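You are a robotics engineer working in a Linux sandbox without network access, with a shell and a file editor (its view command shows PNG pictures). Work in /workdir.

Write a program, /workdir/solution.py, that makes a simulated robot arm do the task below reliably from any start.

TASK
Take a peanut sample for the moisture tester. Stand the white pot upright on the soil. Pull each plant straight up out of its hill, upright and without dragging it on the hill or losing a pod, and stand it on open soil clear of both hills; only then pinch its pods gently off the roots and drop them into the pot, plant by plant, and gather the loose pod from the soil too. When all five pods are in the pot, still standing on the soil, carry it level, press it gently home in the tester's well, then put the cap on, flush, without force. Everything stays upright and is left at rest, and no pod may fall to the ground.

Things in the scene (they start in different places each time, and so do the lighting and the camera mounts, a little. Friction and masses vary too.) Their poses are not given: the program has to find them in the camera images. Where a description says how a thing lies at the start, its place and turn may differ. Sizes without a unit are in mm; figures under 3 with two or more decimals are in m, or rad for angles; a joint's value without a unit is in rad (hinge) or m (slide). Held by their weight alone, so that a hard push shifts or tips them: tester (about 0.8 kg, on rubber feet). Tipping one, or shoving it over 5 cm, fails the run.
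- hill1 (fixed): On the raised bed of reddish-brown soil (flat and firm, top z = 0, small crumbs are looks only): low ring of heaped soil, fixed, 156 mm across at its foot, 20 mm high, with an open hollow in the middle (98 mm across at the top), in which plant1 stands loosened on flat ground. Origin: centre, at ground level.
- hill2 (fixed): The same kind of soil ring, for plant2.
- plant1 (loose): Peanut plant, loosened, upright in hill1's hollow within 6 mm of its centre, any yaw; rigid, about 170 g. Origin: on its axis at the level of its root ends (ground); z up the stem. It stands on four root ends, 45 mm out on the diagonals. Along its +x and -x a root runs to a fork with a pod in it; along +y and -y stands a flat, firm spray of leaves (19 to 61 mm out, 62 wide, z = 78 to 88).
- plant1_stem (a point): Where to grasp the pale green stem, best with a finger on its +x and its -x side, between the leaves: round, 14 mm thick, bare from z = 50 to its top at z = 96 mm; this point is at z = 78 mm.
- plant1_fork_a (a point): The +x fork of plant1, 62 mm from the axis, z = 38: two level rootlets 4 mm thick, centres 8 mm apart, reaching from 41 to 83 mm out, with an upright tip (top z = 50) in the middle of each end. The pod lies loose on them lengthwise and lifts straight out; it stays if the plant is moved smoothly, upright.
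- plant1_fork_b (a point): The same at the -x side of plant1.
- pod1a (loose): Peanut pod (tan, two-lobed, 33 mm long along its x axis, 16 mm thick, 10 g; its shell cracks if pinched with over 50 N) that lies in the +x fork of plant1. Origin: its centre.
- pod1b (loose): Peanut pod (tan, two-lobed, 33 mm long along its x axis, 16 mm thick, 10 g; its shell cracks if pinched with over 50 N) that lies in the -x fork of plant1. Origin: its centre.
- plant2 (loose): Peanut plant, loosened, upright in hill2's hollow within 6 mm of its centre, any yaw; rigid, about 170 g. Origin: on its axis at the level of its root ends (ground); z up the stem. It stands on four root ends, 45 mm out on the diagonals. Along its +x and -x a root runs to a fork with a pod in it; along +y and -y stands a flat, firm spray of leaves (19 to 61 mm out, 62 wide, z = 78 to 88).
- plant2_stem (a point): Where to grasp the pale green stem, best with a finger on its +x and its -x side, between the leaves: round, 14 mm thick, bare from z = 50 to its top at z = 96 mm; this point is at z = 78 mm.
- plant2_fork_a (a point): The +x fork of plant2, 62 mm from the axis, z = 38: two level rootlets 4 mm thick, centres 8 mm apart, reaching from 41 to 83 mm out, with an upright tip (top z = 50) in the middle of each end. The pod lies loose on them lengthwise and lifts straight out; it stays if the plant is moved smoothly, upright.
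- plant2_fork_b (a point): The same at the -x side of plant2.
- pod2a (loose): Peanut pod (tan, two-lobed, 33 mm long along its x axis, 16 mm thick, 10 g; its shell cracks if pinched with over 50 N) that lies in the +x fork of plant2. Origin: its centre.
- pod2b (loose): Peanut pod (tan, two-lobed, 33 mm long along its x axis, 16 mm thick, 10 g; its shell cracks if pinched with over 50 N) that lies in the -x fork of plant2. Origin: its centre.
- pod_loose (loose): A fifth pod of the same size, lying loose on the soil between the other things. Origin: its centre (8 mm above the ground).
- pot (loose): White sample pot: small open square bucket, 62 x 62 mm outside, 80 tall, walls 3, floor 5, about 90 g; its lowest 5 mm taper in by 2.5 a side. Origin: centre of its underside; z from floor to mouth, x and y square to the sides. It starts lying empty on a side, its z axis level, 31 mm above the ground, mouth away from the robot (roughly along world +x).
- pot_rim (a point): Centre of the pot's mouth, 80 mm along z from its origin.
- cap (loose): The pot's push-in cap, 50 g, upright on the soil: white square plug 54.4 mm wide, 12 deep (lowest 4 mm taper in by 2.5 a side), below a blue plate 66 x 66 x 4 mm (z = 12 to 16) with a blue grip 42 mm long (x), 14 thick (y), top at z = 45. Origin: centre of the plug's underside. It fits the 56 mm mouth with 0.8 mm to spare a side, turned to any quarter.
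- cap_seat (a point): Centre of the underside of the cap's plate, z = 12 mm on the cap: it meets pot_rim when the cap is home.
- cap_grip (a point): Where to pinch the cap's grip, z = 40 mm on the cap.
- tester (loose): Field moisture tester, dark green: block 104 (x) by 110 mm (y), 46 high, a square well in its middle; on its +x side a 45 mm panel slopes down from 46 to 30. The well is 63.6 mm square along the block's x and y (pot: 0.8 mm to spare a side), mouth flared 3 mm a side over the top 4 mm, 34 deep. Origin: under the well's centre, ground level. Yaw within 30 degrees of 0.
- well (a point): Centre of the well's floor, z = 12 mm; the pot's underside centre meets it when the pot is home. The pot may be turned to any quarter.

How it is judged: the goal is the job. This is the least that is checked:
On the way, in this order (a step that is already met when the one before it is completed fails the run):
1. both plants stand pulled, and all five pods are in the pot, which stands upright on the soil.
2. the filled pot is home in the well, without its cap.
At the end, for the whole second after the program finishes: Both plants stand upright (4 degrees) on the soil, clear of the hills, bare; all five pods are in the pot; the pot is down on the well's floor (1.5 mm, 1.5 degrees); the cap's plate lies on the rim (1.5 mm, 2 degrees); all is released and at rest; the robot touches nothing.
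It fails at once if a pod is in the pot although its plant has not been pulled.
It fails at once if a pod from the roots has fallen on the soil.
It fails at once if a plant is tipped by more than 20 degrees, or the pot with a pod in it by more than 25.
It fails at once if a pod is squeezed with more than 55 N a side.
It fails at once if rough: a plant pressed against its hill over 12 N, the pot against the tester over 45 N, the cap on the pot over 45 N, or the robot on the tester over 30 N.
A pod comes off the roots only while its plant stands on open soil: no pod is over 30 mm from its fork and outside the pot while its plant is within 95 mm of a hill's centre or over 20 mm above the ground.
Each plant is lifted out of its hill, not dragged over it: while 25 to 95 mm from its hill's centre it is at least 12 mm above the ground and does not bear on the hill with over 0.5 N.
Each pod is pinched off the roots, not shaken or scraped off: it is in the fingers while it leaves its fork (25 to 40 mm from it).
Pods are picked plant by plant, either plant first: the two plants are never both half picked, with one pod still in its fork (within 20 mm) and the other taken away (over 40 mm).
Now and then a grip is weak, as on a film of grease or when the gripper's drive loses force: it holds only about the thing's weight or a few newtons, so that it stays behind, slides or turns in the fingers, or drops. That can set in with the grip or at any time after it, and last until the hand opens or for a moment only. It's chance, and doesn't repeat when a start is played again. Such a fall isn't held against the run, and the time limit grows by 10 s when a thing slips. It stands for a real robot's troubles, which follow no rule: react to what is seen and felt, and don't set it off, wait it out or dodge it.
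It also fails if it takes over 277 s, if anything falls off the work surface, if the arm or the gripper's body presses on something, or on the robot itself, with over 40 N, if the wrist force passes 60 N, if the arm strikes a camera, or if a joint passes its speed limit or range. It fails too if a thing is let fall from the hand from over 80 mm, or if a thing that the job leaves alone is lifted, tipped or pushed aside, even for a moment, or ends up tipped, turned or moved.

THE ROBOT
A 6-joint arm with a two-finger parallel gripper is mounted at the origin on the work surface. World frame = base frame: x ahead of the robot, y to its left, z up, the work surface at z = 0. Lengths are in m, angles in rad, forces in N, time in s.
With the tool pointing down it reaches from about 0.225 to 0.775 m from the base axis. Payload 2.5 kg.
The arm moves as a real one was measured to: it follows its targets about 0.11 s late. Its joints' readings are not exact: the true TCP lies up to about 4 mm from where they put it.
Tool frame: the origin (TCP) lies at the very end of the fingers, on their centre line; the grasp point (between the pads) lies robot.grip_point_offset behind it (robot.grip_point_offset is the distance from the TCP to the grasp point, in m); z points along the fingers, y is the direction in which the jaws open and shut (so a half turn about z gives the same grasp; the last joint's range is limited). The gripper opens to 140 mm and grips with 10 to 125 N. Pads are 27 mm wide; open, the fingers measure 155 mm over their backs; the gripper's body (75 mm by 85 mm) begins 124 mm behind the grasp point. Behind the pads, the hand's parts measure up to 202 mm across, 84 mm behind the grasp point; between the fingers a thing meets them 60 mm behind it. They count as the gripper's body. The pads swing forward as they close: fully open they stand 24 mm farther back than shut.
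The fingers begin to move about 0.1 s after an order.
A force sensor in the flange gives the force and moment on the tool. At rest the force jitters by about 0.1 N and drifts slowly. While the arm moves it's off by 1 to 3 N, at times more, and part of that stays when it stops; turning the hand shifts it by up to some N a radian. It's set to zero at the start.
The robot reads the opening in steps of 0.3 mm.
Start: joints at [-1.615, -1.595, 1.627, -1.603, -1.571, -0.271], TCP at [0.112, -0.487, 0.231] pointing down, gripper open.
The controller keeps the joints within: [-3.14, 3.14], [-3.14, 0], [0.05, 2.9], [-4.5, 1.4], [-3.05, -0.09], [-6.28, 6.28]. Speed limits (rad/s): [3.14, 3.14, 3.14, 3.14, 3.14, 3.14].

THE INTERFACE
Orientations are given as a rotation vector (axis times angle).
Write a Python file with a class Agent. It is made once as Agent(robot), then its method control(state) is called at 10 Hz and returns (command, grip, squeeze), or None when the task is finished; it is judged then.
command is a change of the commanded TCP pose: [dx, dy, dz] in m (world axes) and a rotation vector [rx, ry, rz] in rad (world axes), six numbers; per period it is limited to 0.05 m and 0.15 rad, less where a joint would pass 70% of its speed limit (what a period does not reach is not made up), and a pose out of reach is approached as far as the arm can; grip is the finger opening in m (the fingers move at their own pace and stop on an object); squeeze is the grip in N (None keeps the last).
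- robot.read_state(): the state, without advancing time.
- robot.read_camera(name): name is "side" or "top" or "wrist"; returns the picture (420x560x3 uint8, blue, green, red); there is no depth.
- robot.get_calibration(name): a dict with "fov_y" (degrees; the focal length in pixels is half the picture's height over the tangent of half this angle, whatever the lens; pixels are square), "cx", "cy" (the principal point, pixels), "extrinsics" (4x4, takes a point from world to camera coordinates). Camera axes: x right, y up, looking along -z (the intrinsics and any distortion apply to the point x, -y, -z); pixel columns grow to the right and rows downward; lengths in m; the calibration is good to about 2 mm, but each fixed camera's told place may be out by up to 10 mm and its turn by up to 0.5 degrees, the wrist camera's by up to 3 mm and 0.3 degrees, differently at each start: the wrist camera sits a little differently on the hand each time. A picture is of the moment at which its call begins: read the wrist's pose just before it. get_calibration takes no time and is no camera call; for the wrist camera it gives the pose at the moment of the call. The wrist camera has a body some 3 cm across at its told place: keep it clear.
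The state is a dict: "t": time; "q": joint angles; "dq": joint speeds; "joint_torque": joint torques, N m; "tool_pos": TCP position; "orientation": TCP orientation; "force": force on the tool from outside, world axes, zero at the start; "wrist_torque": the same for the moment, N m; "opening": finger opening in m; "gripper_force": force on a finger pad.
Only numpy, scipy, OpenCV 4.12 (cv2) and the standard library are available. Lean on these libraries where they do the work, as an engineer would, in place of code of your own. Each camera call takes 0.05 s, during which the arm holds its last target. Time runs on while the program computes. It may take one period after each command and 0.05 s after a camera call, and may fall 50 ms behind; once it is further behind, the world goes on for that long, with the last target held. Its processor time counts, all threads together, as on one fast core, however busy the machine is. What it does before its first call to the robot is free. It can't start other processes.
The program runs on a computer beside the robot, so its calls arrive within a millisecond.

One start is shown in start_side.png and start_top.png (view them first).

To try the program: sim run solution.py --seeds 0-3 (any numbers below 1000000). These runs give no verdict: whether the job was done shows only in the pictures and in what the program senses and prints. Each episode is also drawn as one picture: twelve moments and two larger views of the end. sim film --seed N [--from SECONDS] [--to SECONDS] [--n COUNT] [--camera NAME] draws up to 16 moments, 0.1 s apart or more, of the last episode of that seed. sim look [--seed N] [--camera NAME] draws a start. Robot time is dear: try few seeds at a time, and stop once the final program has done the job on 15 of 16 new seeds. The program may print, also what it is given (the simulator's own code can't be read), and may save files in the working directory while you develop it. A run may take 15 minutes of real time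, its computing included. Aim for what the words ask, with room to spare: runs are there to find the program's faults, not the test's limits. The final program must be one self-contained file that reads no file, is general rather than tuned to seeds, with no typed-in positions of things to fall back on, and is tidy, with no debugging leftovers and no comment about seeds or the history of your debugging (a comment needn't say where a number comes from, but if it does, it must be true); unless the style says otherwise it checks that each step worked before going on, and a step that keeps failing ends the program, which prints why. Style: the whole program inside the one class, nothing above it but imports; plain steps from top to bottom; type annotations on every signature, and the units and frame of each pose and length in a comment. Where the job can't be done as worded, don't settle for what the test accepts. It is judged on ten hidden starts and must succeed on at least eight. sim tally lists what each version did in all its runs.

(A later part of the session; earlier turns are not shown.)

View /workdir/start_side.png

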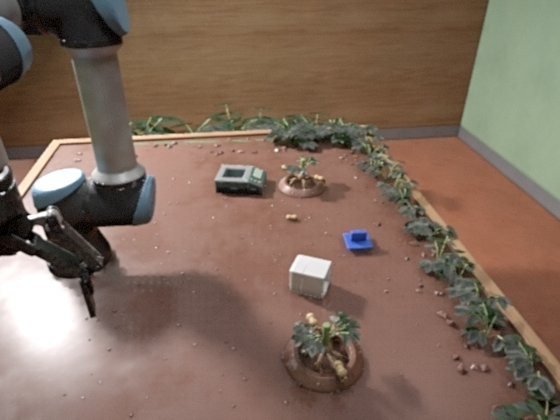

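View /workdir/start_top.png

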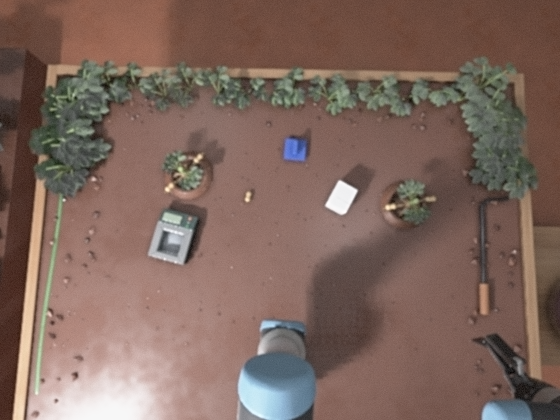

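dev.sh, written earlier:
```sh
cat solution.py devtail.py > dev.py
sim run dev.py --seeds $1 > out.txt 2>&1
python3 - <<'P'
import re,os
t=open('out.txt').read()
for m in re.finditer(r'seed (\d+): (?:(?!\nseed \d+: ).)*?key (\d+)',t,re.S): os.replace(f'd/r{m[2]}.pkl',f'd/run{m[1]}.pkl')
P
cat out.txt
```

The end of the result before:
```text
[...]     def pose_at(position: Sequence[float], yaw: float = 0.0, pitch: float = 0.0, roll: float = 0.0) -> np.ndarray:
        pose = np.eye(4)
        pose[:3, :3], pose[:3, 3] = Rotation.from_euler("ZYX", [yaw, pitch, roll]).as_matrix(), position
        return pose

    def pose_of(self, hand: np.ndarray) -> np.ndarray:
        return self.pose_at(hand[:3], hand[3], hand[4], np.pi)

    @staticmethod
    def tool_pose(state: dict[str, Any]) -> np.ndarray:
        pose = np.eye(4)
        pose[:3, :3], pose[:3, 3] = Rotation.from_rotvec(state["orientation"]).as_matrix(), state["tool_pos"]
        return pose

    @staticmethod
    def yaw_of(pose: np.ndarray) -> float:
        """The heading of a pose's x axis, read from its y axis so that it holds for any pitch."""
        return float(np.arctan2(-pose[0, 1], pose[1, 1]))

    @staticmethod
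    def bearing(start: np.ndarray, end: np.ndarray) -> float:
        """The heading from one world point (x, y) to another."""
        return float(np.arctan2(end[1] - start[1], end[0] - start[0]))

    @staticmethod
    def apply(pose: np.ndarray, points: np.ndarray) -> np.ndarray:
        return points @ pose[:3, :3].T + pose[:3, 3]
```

```bash
cd /workdir && wc -l solution.py && sed -n 1,420p solution.py
```

```bash
cd /workdir && sed -n 420,800p solution.py
```

```bash
cd /workdir && sed -n 800,1200p solution.py; sim tally; cat ed.py dev.sh
```

```text
1204 solution.py
from collections import deque
from collections.abc import Callable, Generator, Iterable, Sequence
from itertools import product
from types import SimpleNamespace
from typing import Any

import cv2
import numpy as np
from scipy.optimize import least_squares
from scipy.spatial.transform import Rotation


class Agent:
    """Takes a peanut sample: stands the pot, pulls and picks both plants, loads and caps the tester.

    Lengths are in m, angles in rad, forces in N and times in s, unless a comment says pixels.
    A "pose" is a 4x4 matrix from a thing's own frame to the world frame (the base frame).
    A "hand" is the TCP as [x, y, z, yaw, pitch] in the world frame. At pitch 0 the fingers point
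    down and the camera lies towards yaw; a positive pitch leans the wrist over towards yaw.
    The steps are generators that yield one command per control period.
    """

    Steps = Generator[tuple[np.ndarray, float, float], None, Any]
    Outline = Callable[[SimpleNamespace, np.ndarray], np.ndarray]

    PERIOD = 0.1  # s
    TRIES = 4
    OPEN = 0.14  # finger opening
    FIRM, LIGHT = 20.0, 10.0  # squeeze
    CLEAR_Z = 0.108  # height above the soil at which the fingertips clear a plant
    STEM_Z = 0.06  # height of the fingertips on a gripped plant, plant frame
    WRIST_LENGTH = 0.345  # from the TCP back to the wrist's centre
    FORK = np.array([0.062, 0.0, 0.047])  # centre of the pod in the +x fork, plant frame
    HILL_TOP, WELL_FLOOR, TESTER_TOP, POT_HEIGHT, CAP_SEAT = 0.02, 0.012, 0.046, 0.08, 0.012  # each in its own frame
    WIDTHS = {"pot": 0.062, "cap": 0.014, "plant": 0.014, "pod": 0.014}  # finger opening on each thing
    PLANTS, HILLS = ("plant1", "plant2"), ("hill1", "hill2")

    # Obstacles as upright prisms in their own frame: x, y, half x, half y, rounding, hollow radius, height.
    SHAPES = {
        "hill": [(0, 0, 0, 0, 0.078, 0.046, 0.02)],
        "plant": [(0, 0, 0.031, 0.061, 0, 0, 0.096), (0, 0, 0.083, 0.007, 0, 0, 0.055)],
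        "tester": [(0.0225, 0, 0.0745, 0.055, 0, 0, 0.046)],
        "pot": [(0, 0, 0.031, 0.031, 0, 0, 0.08)],
        "cap": [(0, 0, 0.033, 0.033, 0, 0, 0.045)],
        "pod": [(0, 0, 0.0085, 0, 0.008, 0, 0.016)],
    }
    # Looks from above: colour, world height, and patches (x, y, half x, half y) in the thing's frame.
    LOOKS = {
        "plant": [("green", 0.083, [(0, 0.04, 0.037, 0.016), (0, -0.04, 0.037, 0.016), (0, 0, 0.012, 0.068)]),
                  ("tan", 0.045, [(0.062, 0, 0.019, 0.007), (-0.062, 0, 0.019, 0.007), (0, 0, 0.06, 0.004)])],
        "stem": [("pale green", 0.096, [(0, 0, 0.006, 0.006)])],
        "tester": [("grey", 0.046, [(0.0225, 0, 0.0745, 0.055)]),
                   ("green", 0.038, [(0.0745, 0, 0.0225, 0.055)])],
        "lying pot": [("white", 0.062, [(0, 0, 0.04, 0.031)])],
        "pot": [("grey", 0.08, [(0, 0, 0.031, 0.031)]),
                ("white", 0.08, [(0.0295, 0, 0.002, 0.031), (-0.0295, 0, 0.002, 0.031),
                                 (0, 0.0295, 0.031, 0.002), (0, -0.0295, 0.031, 0.002)])],
        "cap": [("blue", 0.016, [(0, 0, 0.033, 0.033)])],
        "pod": [("tan", 0.008, [(0, 0, 0.016, 0.007)])],
    }
    # How far a fit may move a thing: along x, y, z and about x, y, z; zero fixes that freedom.
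    ON_GROUND = (0.01, 0.01, 0.004, 0, 0, 0.1)
    AT_KNOWN_HEIGHT = (0.01, 0.01, 0, 0, 0, 0.2)
    IN_FINGERS = (0.004, 0.001, 0.002, 0, 0, 0.01)

    class Slip(Exception):
        """The held thing has moved in the fingers or left them."""

    class Failure(Exception):
        """The job cannot go on."""

    def __init__(self, robot: Any) -> None:
        self.robot = robot
        self.state: dict[str, Any] = {}
        self.hand = np.zeros(5)  # the hand last aimed at
        self.sent = np.eye(4)  # the TCP pose that the controller is heading for
        self.grip, self.squeeze = self.OPEN, self.FIRM
        self.forces: deque[np.ndarray] = deque(maxlen=5)  # the latest force readings, world axes
        self.mount = np.eye(4)  # correction of the wrist camera's told place, tool frame
        self.scene: dict[str, np.ndarray] = {}  # pose of each thing, by name
        self.soundings: list[np.ndarray] = []  # world points at which the ground has been measured
        self.held: SimpleNamespace | None = None
        self.full_forks = set(product(self.PLANTS, (1, -1)))  # plant, and sign of the fork's x
        self.pulled: set[str] = set()
        self.in_pot = 0
        self.steps = self.job()

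    def control(self, state: dict[str, Any]) -> tuple[np.ndarray, float, float] | None:
        self.state = state
        try:
            return next(self.steps, None)
        except self.Failure as failure:
            self.say(f"stopped: {failure}")
            return None

    def say(self, text: str) -> None:
        print(f"{self.state['t']:6.1f} s  {text}")

    # ------------------------------------------------------------------ the job

    def job(self) -> Steps:
        self.sent = self.tool_pose(self.state)
        self.hand = np.r_[self.sent[:3, 3], np.arctan2(self.sent[1, 0], self.sent[0, 0]), 0.0]
        self.survey()
        yield from self.calibrate_camera()
        yield from self.stand_pot()
        yield from self.gather_pod(self.scene.pop("pod")[:2, 3])
        # The plant farther from the pot goes first, so that no pod is carried over a standing plant.
        distances = [np.linalg.norm(self.scene[plant][:2, 3] - self.scene["pot"][:2, 3]) for plant in self.PLANTS]
        for index in np.argsort(distances)[::-1]:
            yield from self.pull_plant(self.PLANTS[index])
            yield from self.pick_plant(self.PLANTS[index])
        yield from self.load_tester()
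        yield from self.cap_pot()
        self.say("done: five pods in the capped pot, home in the tester")

    def survey(self) -> None:
        """Find everything roughly in the top camera's picture."""
        view = self.view("top")
        half_turn, tester_turn = np.radians(np.arange(-90, 90, 10)), np.radians(np.arange(-35, 36, 5))
        for name, look, yaws in (("plant1", "plant", half_turn), ("plant2", "plant", half_turn),
                                 ("tester", "tester", tester_turn), ("cap", "cap", half_turn[:9]),
                                 ("pot", "lying pot", half_turn[4:15]), ("pod", "pod", half_turn)):
            score, pose = self.locate(view, look, (0.47, 0), (0.29, 0.57), yaws, 0.003, list(self.scene))
            if score < 0.2:
                raise self.Failure(f"the top camera does not show the {look}")
            self.scene[name] = pose
        self.scene["hill1"], self.scene["hill2"] = self.scene["plant1"], self.scene["plant2"]

    def calibrate_camera(self) -> Steps:
        """Correct the wrist camera's told place from where it sees the fingertips."""
        shifts = []
        for opening in (self.OPEN, 0.12, 0.1):
            yield from self.open_to(opening)
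            view = self.view("wrist")
            tips, quality = self.fit(view, self.fingertip_outline, view.tool, (0.003,) * 3 + (0,) * 3, (8, 4, 2))
            if quality > 0.6:
                shifts.append((np.linalg.inv(view.tool) @ tips)[:3, 3])
        if not shifts:
            raise self.Failure("the wrist camera does not show the fingertips")
        self.mount = self.pose_at(np.median(shifts, axis=0))

    def stand_pot(self) -> Steps:
        """Turn the pot up by a quarter turn of the hand and stand it near the tester."""
        for attempt in range(self.TRIES + 1):
            pot = yield from self.find_pot()
            if pot[2, 2] > 0.9:
                self.say("the pot stands upright")
                return
            if attempt == self.TRIES:
                raise self.Failure("the pot does not come to stand upright")
            start, end, lift = self.plan_pot_turn(pot)
            yield from self.reach(start, 0.085, False)
            try:
                yield from self.grasp("pot", pot, 7)
                yield from self.move(start + [0, 0, lift, 0, 0], 0.12, watch_every=20)
                yield from self.move(end + [0, 0, lift, 0, 0], 0.3, 1.1, watch_every=8)
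                if (yield from self.set_down(end[2])):
                    self.soundings = [np.r_[end[:2], self.ground(end[:2]) + self.hand[2] - end[2]]]
            except self.Slip as slip:
                yield from self.put_down(slip)
            yield from self.release(0.095)

    def pull_plant(self, name: str) -> Steps:
        """Lift a plant straight out of its hill and stand it on open soil, unless that has been done."""
        if name in self.pulled:
            return
        self.scene[name.replace("plant", "hill")] = yield from self.find_plant(name)
        for attempt in range(self.TRIES):
            yield from self.move_plant(name, attempt > 0)
            plant = yield from self.find_plant(name)
            if self.room(plant[:2, 3], [name]) > 0.095:
                self.pulled.add(name)
                self.say(f"{name} stands on open soil")
                return
        raise self.Failure(f"{name} does not come to stand on open soil")

    def move_plant(self, name: str, wary: bool, highest: float = 0.12) -> Steps:
        """Carry a plant by its stem to the best free place, at most `highest` above the soil.

        After a bad slip it is left where it comes to rest.
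        """
        plant, spot = self.scene[name], self.plan_plant_spot(name, highest)
        yaw = self.nearest_yaw(self.yaw_of(plant) + np.pi / 2, np.pi, self.hand[3])
        yield from self.reach([*plant[:2, 3], plant[2, 3] + self.STEM_Z, yaw, 0], 0.068, wary)
        doubtful, regrips = False, 0
        for _ in range(2 * self.TRIES):
            try:
                if self.held is None:
                    yield from self.grasp(name, plant)
                xy, yaw = self.held_pose()[:2, 3], self.yaw_of(self.held_pose())
                height = min(self.carry_height(xy, spot, 0.088, [name]) + 0.012, highest)
                yield from self.carry(self.standing(xy, yaw, height), 0.03 if doubtful else 0.06, 2 if doubtful else 3)
                doubtful, self.squeeze = False, self.FIRM
                if np.linalg.norm(spot - xy) > 0.02:
                    # It travels along the jaws' axis: should it slide down onto the hill, the pads keep it upright.
                    yaw = self.nearest_yaw(self.bearing(xy, spot), np.pi, yaw)
                    yield from self.carry(self.standing(xy, yaw, height), 0.06, 6)
                yield from self.carry(self.standing(spot, yaw, height), 0.12, 3)
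                # Its forks end up across the way to the pot, so that no pod has to pass over the leaves.
                yaw = self.nearest_yaw(self.bearing(spot, self.scene["pot"][:2, 3]) + np.pi / 2, np.pi, yaw)
                yield from self.carry(self.standing(spot, yaw, 0.008), 0.06, 6)
                yield from self.set_down(self.hand_for(self.standing(spot, yaw))[2])
                break
            except self.Slip as slip:
                self.say(str(slip))
                held, self.held.guarded = self.held, False
                yield from self.settle()
                slide = self.plant_slide()
                aloft = self.held_pose()[2, 3] - self.ground(self.hand[:2]) > self.plant_support() + 0.003
                if doubtful or not aloft or slide > 0.01 or not self.grip_is_firm():
                    height, slide = yield from self.lower_plant(slide)
                    if height < 0.005 or slide > 0.028 or self.state["opening"] < 0.008:
                        break
                    # It rests on the hill: the jaws open only a crack, so that it cannot tip, and close lightly.
                    regrips += 1
                    self.squeeze = held.squeeze = self.LIGHT
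                    yield from self.open_to(self.state["opening"] + 0.001 + 0.001 * regrips)
                    yield from self.open_to(0.0)
                    slide = self.plant_slide()
                held.slide, held.guarded, doubtful = slide, True, True  # the next lift will tell whether it holds
        else:
            raise self.Failure(f"{name} keeps slipping")
        yield from self.release(0.048)

    def lower_plant(self, slide: float) -> Steps:
        """Lower a plant that has slid in the fingers until it rests; returns its height above the soil and its slide."""
        xy, rest, support = self.hand[:2], self.held.rest, self.plant_support()
        while True:
            height = self.held_pose()[2, 3] - self.ground(xy)
            pressing = self.state["force"][2] - rest[2] > 4
            if pressing or height < 0.002 or slide < -0.002 or self.state["opening"] < 0.008:
                return height, slide
            if height > support + 0.006:
                yield from self.move(self.hand - [0, 0, height - support - 0.004, 0, 0], 0.05)
                yield from self.wait(2)
            elif (yield from self.feel_down(self.hand[2] - 0.003, 0.0005, rest, 4.0)):
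                return height, slide
            slide = self.plant_slide()

    def plant_support(self) -> float:
        """The greatest height above the soil at which the held plant's roots could meet something below them."""
        xy = self.hand[:2]
        in_hollow = min(np.linalg.norm(self.scene[hill][:2, 3] - xy) for hill in self.HILLS) < 0.003
        return 0.0 if in_hollow else float(self.carry_height(xy, xy, 0.055, [self.held.name]))

    def pick_plant(self, name: str) -> Steps:
        """Pinch both pods off a standing plant and drop them into the pot."""
        for side in (1, -1):
            last_seen = self.fork(name, side)[:2, 3]
            for attempt in range(self.TRIES + 1):
                fork = self.fork(name, side)
                view = yield from self.look(fork[:2, 3], self.nearest_yaw(self.yaw_of(fork), np.pi), 0.11, 0.07)
                pod = self.pod_in_fork(view, fork)
                if pod is None:
                    self.full_forks.remove((name, side))
                    self.say(f"a pod of {name} has fallen; searching for it")
                    yield from self.gather_pod(last_seen)
                    break
                if attempt == self.TRIES:
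                    raise self.Failure(f"a pod does not come off {name}")
                hand = np.r_[pod[:2, 3], pod[2, 3] - 0.008, self.nearest_yaw(self.yaw_of(pod), np.pi, self.hand[3]), 0]
                last_seen = yield from self.take_pod(hand, 0.034, False)
                if last_seen is None:
                    self.full_forks.remove((name, side))
                    break

    def gather_pod(self, last_seen: np.ndarray) -> Steps:
        """Find the loose pod last seen at a world point (x, y), pick it up and drop it into the pot."""
        for attempt in range(self.TRIES + 1):
            pod = yield from self.find_pod(last_seen)
            if pod is None:
                if np.linalg.norm(last_seen - self.scene["pot"][:2, 3]) > 0.08:
                    raise self.Failure("a pod is nowhere to be seen")
                self.in_pot += 1
                self.say(f"pod {self.in_pot} fell over the pot and is not outside it")
                return
            grasps, cramped = self.plan_pod_grasps(pod), self.room(pod[:2, 3], []) < 0.04
            if grasps:
                # Where it is cramped, a grasp that has failed is not tried again.
                last_seen = yield from self.take_pod(*grasps[attempt * cramped % len(grasps)], cramped)
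                if last_seen is None:
                    return
            else:
                yield from self.uncover(pod)
                last_seen = pod[:2, 3]
        raise self.Failure("a loose pod cannot be gathered")

    def uncover(self, pod: np.ndarray) -> Steps:
        """Move aside the plant or the pot that keeps the fingers from a fallen pod."""
        names = [*self.PLANTS, "pot"]
        name = names[int(np.argmin([np.linalg.norm(self.scene[name][:2, 3] - pod[:2, 3]) for name in names]))]
        if np.linalg.norm(self.scene[name][:2, 3] - pod[:2, 3]) > 0.11:
            raise self.Failure("a pod lies where the fingers cannot reach it")
        self.say(f"moving {name} away from a fallen pod")
        self.scene["pod"] = pod
        if name == "pot":
            pot = yield from self.find_pot()
            try:
                yield from self.grasp_pot(pot)
                spot = self.nearest_spot(pot[:2, 3], 0.08, ["pot"])
                height = self.carry_height(pot[:2, 3], spot, 0.045, ["pot"]) + 0.01
                yield from self.carry(self.standing(pot[:2, 3], self.yaw_of(pot), height), 0.1)
                yield from self.carry(self.standing(spot, self.yaw_of(pot), height), 0.15)
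                yield from self.set_down(self.hand_for(self.standing(spot, self.yaw_of(pot)))[2])
            except self.Slip as slip:
                yield from self.put_down(slip)
            yield from self.release(0.085)
            yield from self.find_pot()
        elif name not in self.pulled:
            yield from self.pull_plant(name)
        else:
            yield from self.find_plant(name)
            yield from self.move_plant(name, False, 0.017)  # with a pod off its roots, a plant stays close to the soil
            yield from self.find_plant(name)
        del self.scene["pod"]

    def take_pod(self, hand: np.ndarray, opening: float, wary: bool) -> Steps:
        """Pinch a pod with the given hand, lift it straight and release it low inside the pot.

        Returns None once it is in, or else the world point (x, y) at which it was lost.
        """
        pot = self.scene["pot"]
        clear_z = self.ground(pot[:2, 3]) + self.CLEAR_Z
        # Pods go in side by side, or they pile up into a tower; one held by its ends leaves no room for that.
        by_ends = opening > 0.04
        drop = self.apply(pot, np.array([0, 0 if by_ends else 0.0075 * (-1) ** self.in_pot, 0]))[:2]
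        yield from self.reach(hand + [0, 0, 0.004, 0, 0], opening, wary)
        if (yield from self.feel_down(hand[2], 0.001)):
            yield from self.move(self.hand + [0, 0, 0.002, 0, 0])  # the pads swing forward as they close
        try:
            yield from self.grasp("pod")
            yield from self.move([*hand[:2], max(clear_z, hand[2] + 0.02), *hand[3:]], 0.18)
            yaw = self.nearest_yaw(self.yaw_of(pot), np.pi, self.hand[3])
            yield from self.move([*drop, clear_z, yaw, 0], 0.28)
            yield from self.move([*drop, self.ground(drop) + 0.048 + 0.003 * self.in_pot, yaw, 0], 0.12)
            yield from self.wait(1)
        except self.Slip as slip:
            self.say(str(slip))
            lost_at = self.state["tool_pos"][:2].copy()
            if np.linalg.norm(lost_at - drop) > 0.005:
                yield from self.release(opening)
                return lost_at
        yield from self.release(max(self.held.width + 0.003, 0.021))
        self.in_pot += 1
        self.say(f"pod {self.in_pot} is in the pot")
        return None

    def load_tester(self) -> Steps:
        """Carry the filled pot level to the tester and press it home in the well."""
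        tester = yield from self.find_tester()
        for attempt in range(self.TRIES + 1):
            pot = yield from self.find_pot()
            if pot[2, 2] < 0.9:
                self.say("the filled pot has fallen over")
                spill = pot[:2, 3]
                yield from self.stand_pot()
                for _ in range(5):
                    pod = yield from self.find_pod(spill, everywhere=False)
                    if pod is None:
                        break
                    self.in_pot -= 1
                    yield from self.gather_pod(pod[:2, 3])
                pot = yield from self.find_pot()
            seat = tester @ self.pose_at((0, 0, self.WELL_FLOOR))
            if np.linalg.norm(pot[:2, 3] - seat[:2, 3]) < 0.004 and abs(pot[2, 3] - seat[2, 3]) < 0.006:
                self.scene["pot"][2, 3] = seat[2, 3]
                self.say("the pot is home in the well")
                return
            if attempt == self.TRIES:
                raise self.Failure("the pot does not go home in the well")
            try:
                yield from self.grasp_pot(pot, self.bearing(pot[:2, 3], seat[:2, 3]))
                yield from self.insert(seat, self.TESTER_TOP - self.WELL_FLOOR, 0.045)
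            except self.Slip as slip:
                yield from self.put_down(slip)
            yield from self.release(0.085)

    def cap_pot(self) -> Steps:
        """Push the cap into the pot's mouth until its plate lies on the rim."""
        seat = self.scene["pot"] @ self.pose_at((0, 0, self.POT_HEIGHT - self.CAP_SEAT))
        for attempt in range(self.TRIES + 1):
            cap = yield from self.find_cap()
            if np.linalg.norm(cap[:2, 3] - seat[:2, 3]) < 0.003 and abs(cap[2, 3] - seat[2, 3]) < 0.004 and cap[2, 2] > 0.999:
                self.say("the cap is on")
                return
            if attempt == self.TRIES:
                raise self.Failure("the cap does not go on flush")
            # Half a turn about the cap's z gives the same grasp; the hand leans with a cap that lies askew.
            turns = (self.nearest_yaw(self.yaw_of(cap), np.pi) - self.yaw_of(cap)) / np.pi
            yield from self.reach(self.hand_at(cap @ self.pose_at((0, 0, 0.022), np.pi * turns, 0, np.pi)), 0.04, cap[2, 2] < 0.999)
            try:
                yield from self.grasp("cap", cap)
                yield from self.insert(seat, self.CAP_SEAT, 0.048)
            except self.Slip as slip:
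                yield from self.put_down(slip)
            yield from self.release(0.04)

    def grasp_pot(self, pot: np.ndarray, bearing: float | None = None) -> Steps:
        """Grip the upright pot from above, with the jaws' axis nearest to `bearing` if that is given."""
        yaw = self.nearest_yaw(self.yaw_of(pot), np.pi / 2, None if bearing is None else bearing + np.pi / 2)
        yield from self.reach([*pot[:2, 3], pot[2, 3] + 0.043, self.nearest_yaw(yaw, np.pi), 0], 0.085, False)
        yield from self.grasp("pot", pot)

    def insert(self, seat: np.ndarray, depth: float, radius: float) -> Steps:
        """Carry the held thing, of the given radius, low to the tester and lower it `depth` into its seat (a pose)."""
        held, here = self.held, self.held_pose()
        yaw = self.nearest_yaw(self.yaw_of(seat), np.pi / 2, self.yaw_of(here))
        way = np.linspace(here[:2, 3], seat[:2, 3], 60)
        clear = self.room(way, [name for name in self.scene if name != "tester"]) > radius + 0.005
        xy = way[max(np.argmin(clear) - 1, 0)]
        if clear[0]:
            height = self.carry_height(here[:2, 3], xy, radius, [held.name, "tester"]) + 0.012
            yield from self.carry(self.standing(here[:2, 3], self.yaw_of(here), height), 0.1)
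            yield from self.carry(self.standing(xy, yaw, height), 0.2)
        top = seat[2, 3] + depth + 0.01
        yield from self.carry(self.pose_at((*xy, max(top, here[2, 3] + 0.012)), self.yaw_of(self.held_pose())), 0.15)
        held.firm = False  # from here on the seat is the nearest safe place, even for a weak grip
        yield from self.move(self.hand_for(self.pose_at((*seat[:2, 3], top), yaw)), 0.2, 1.1)
        yield from self.settle()
```

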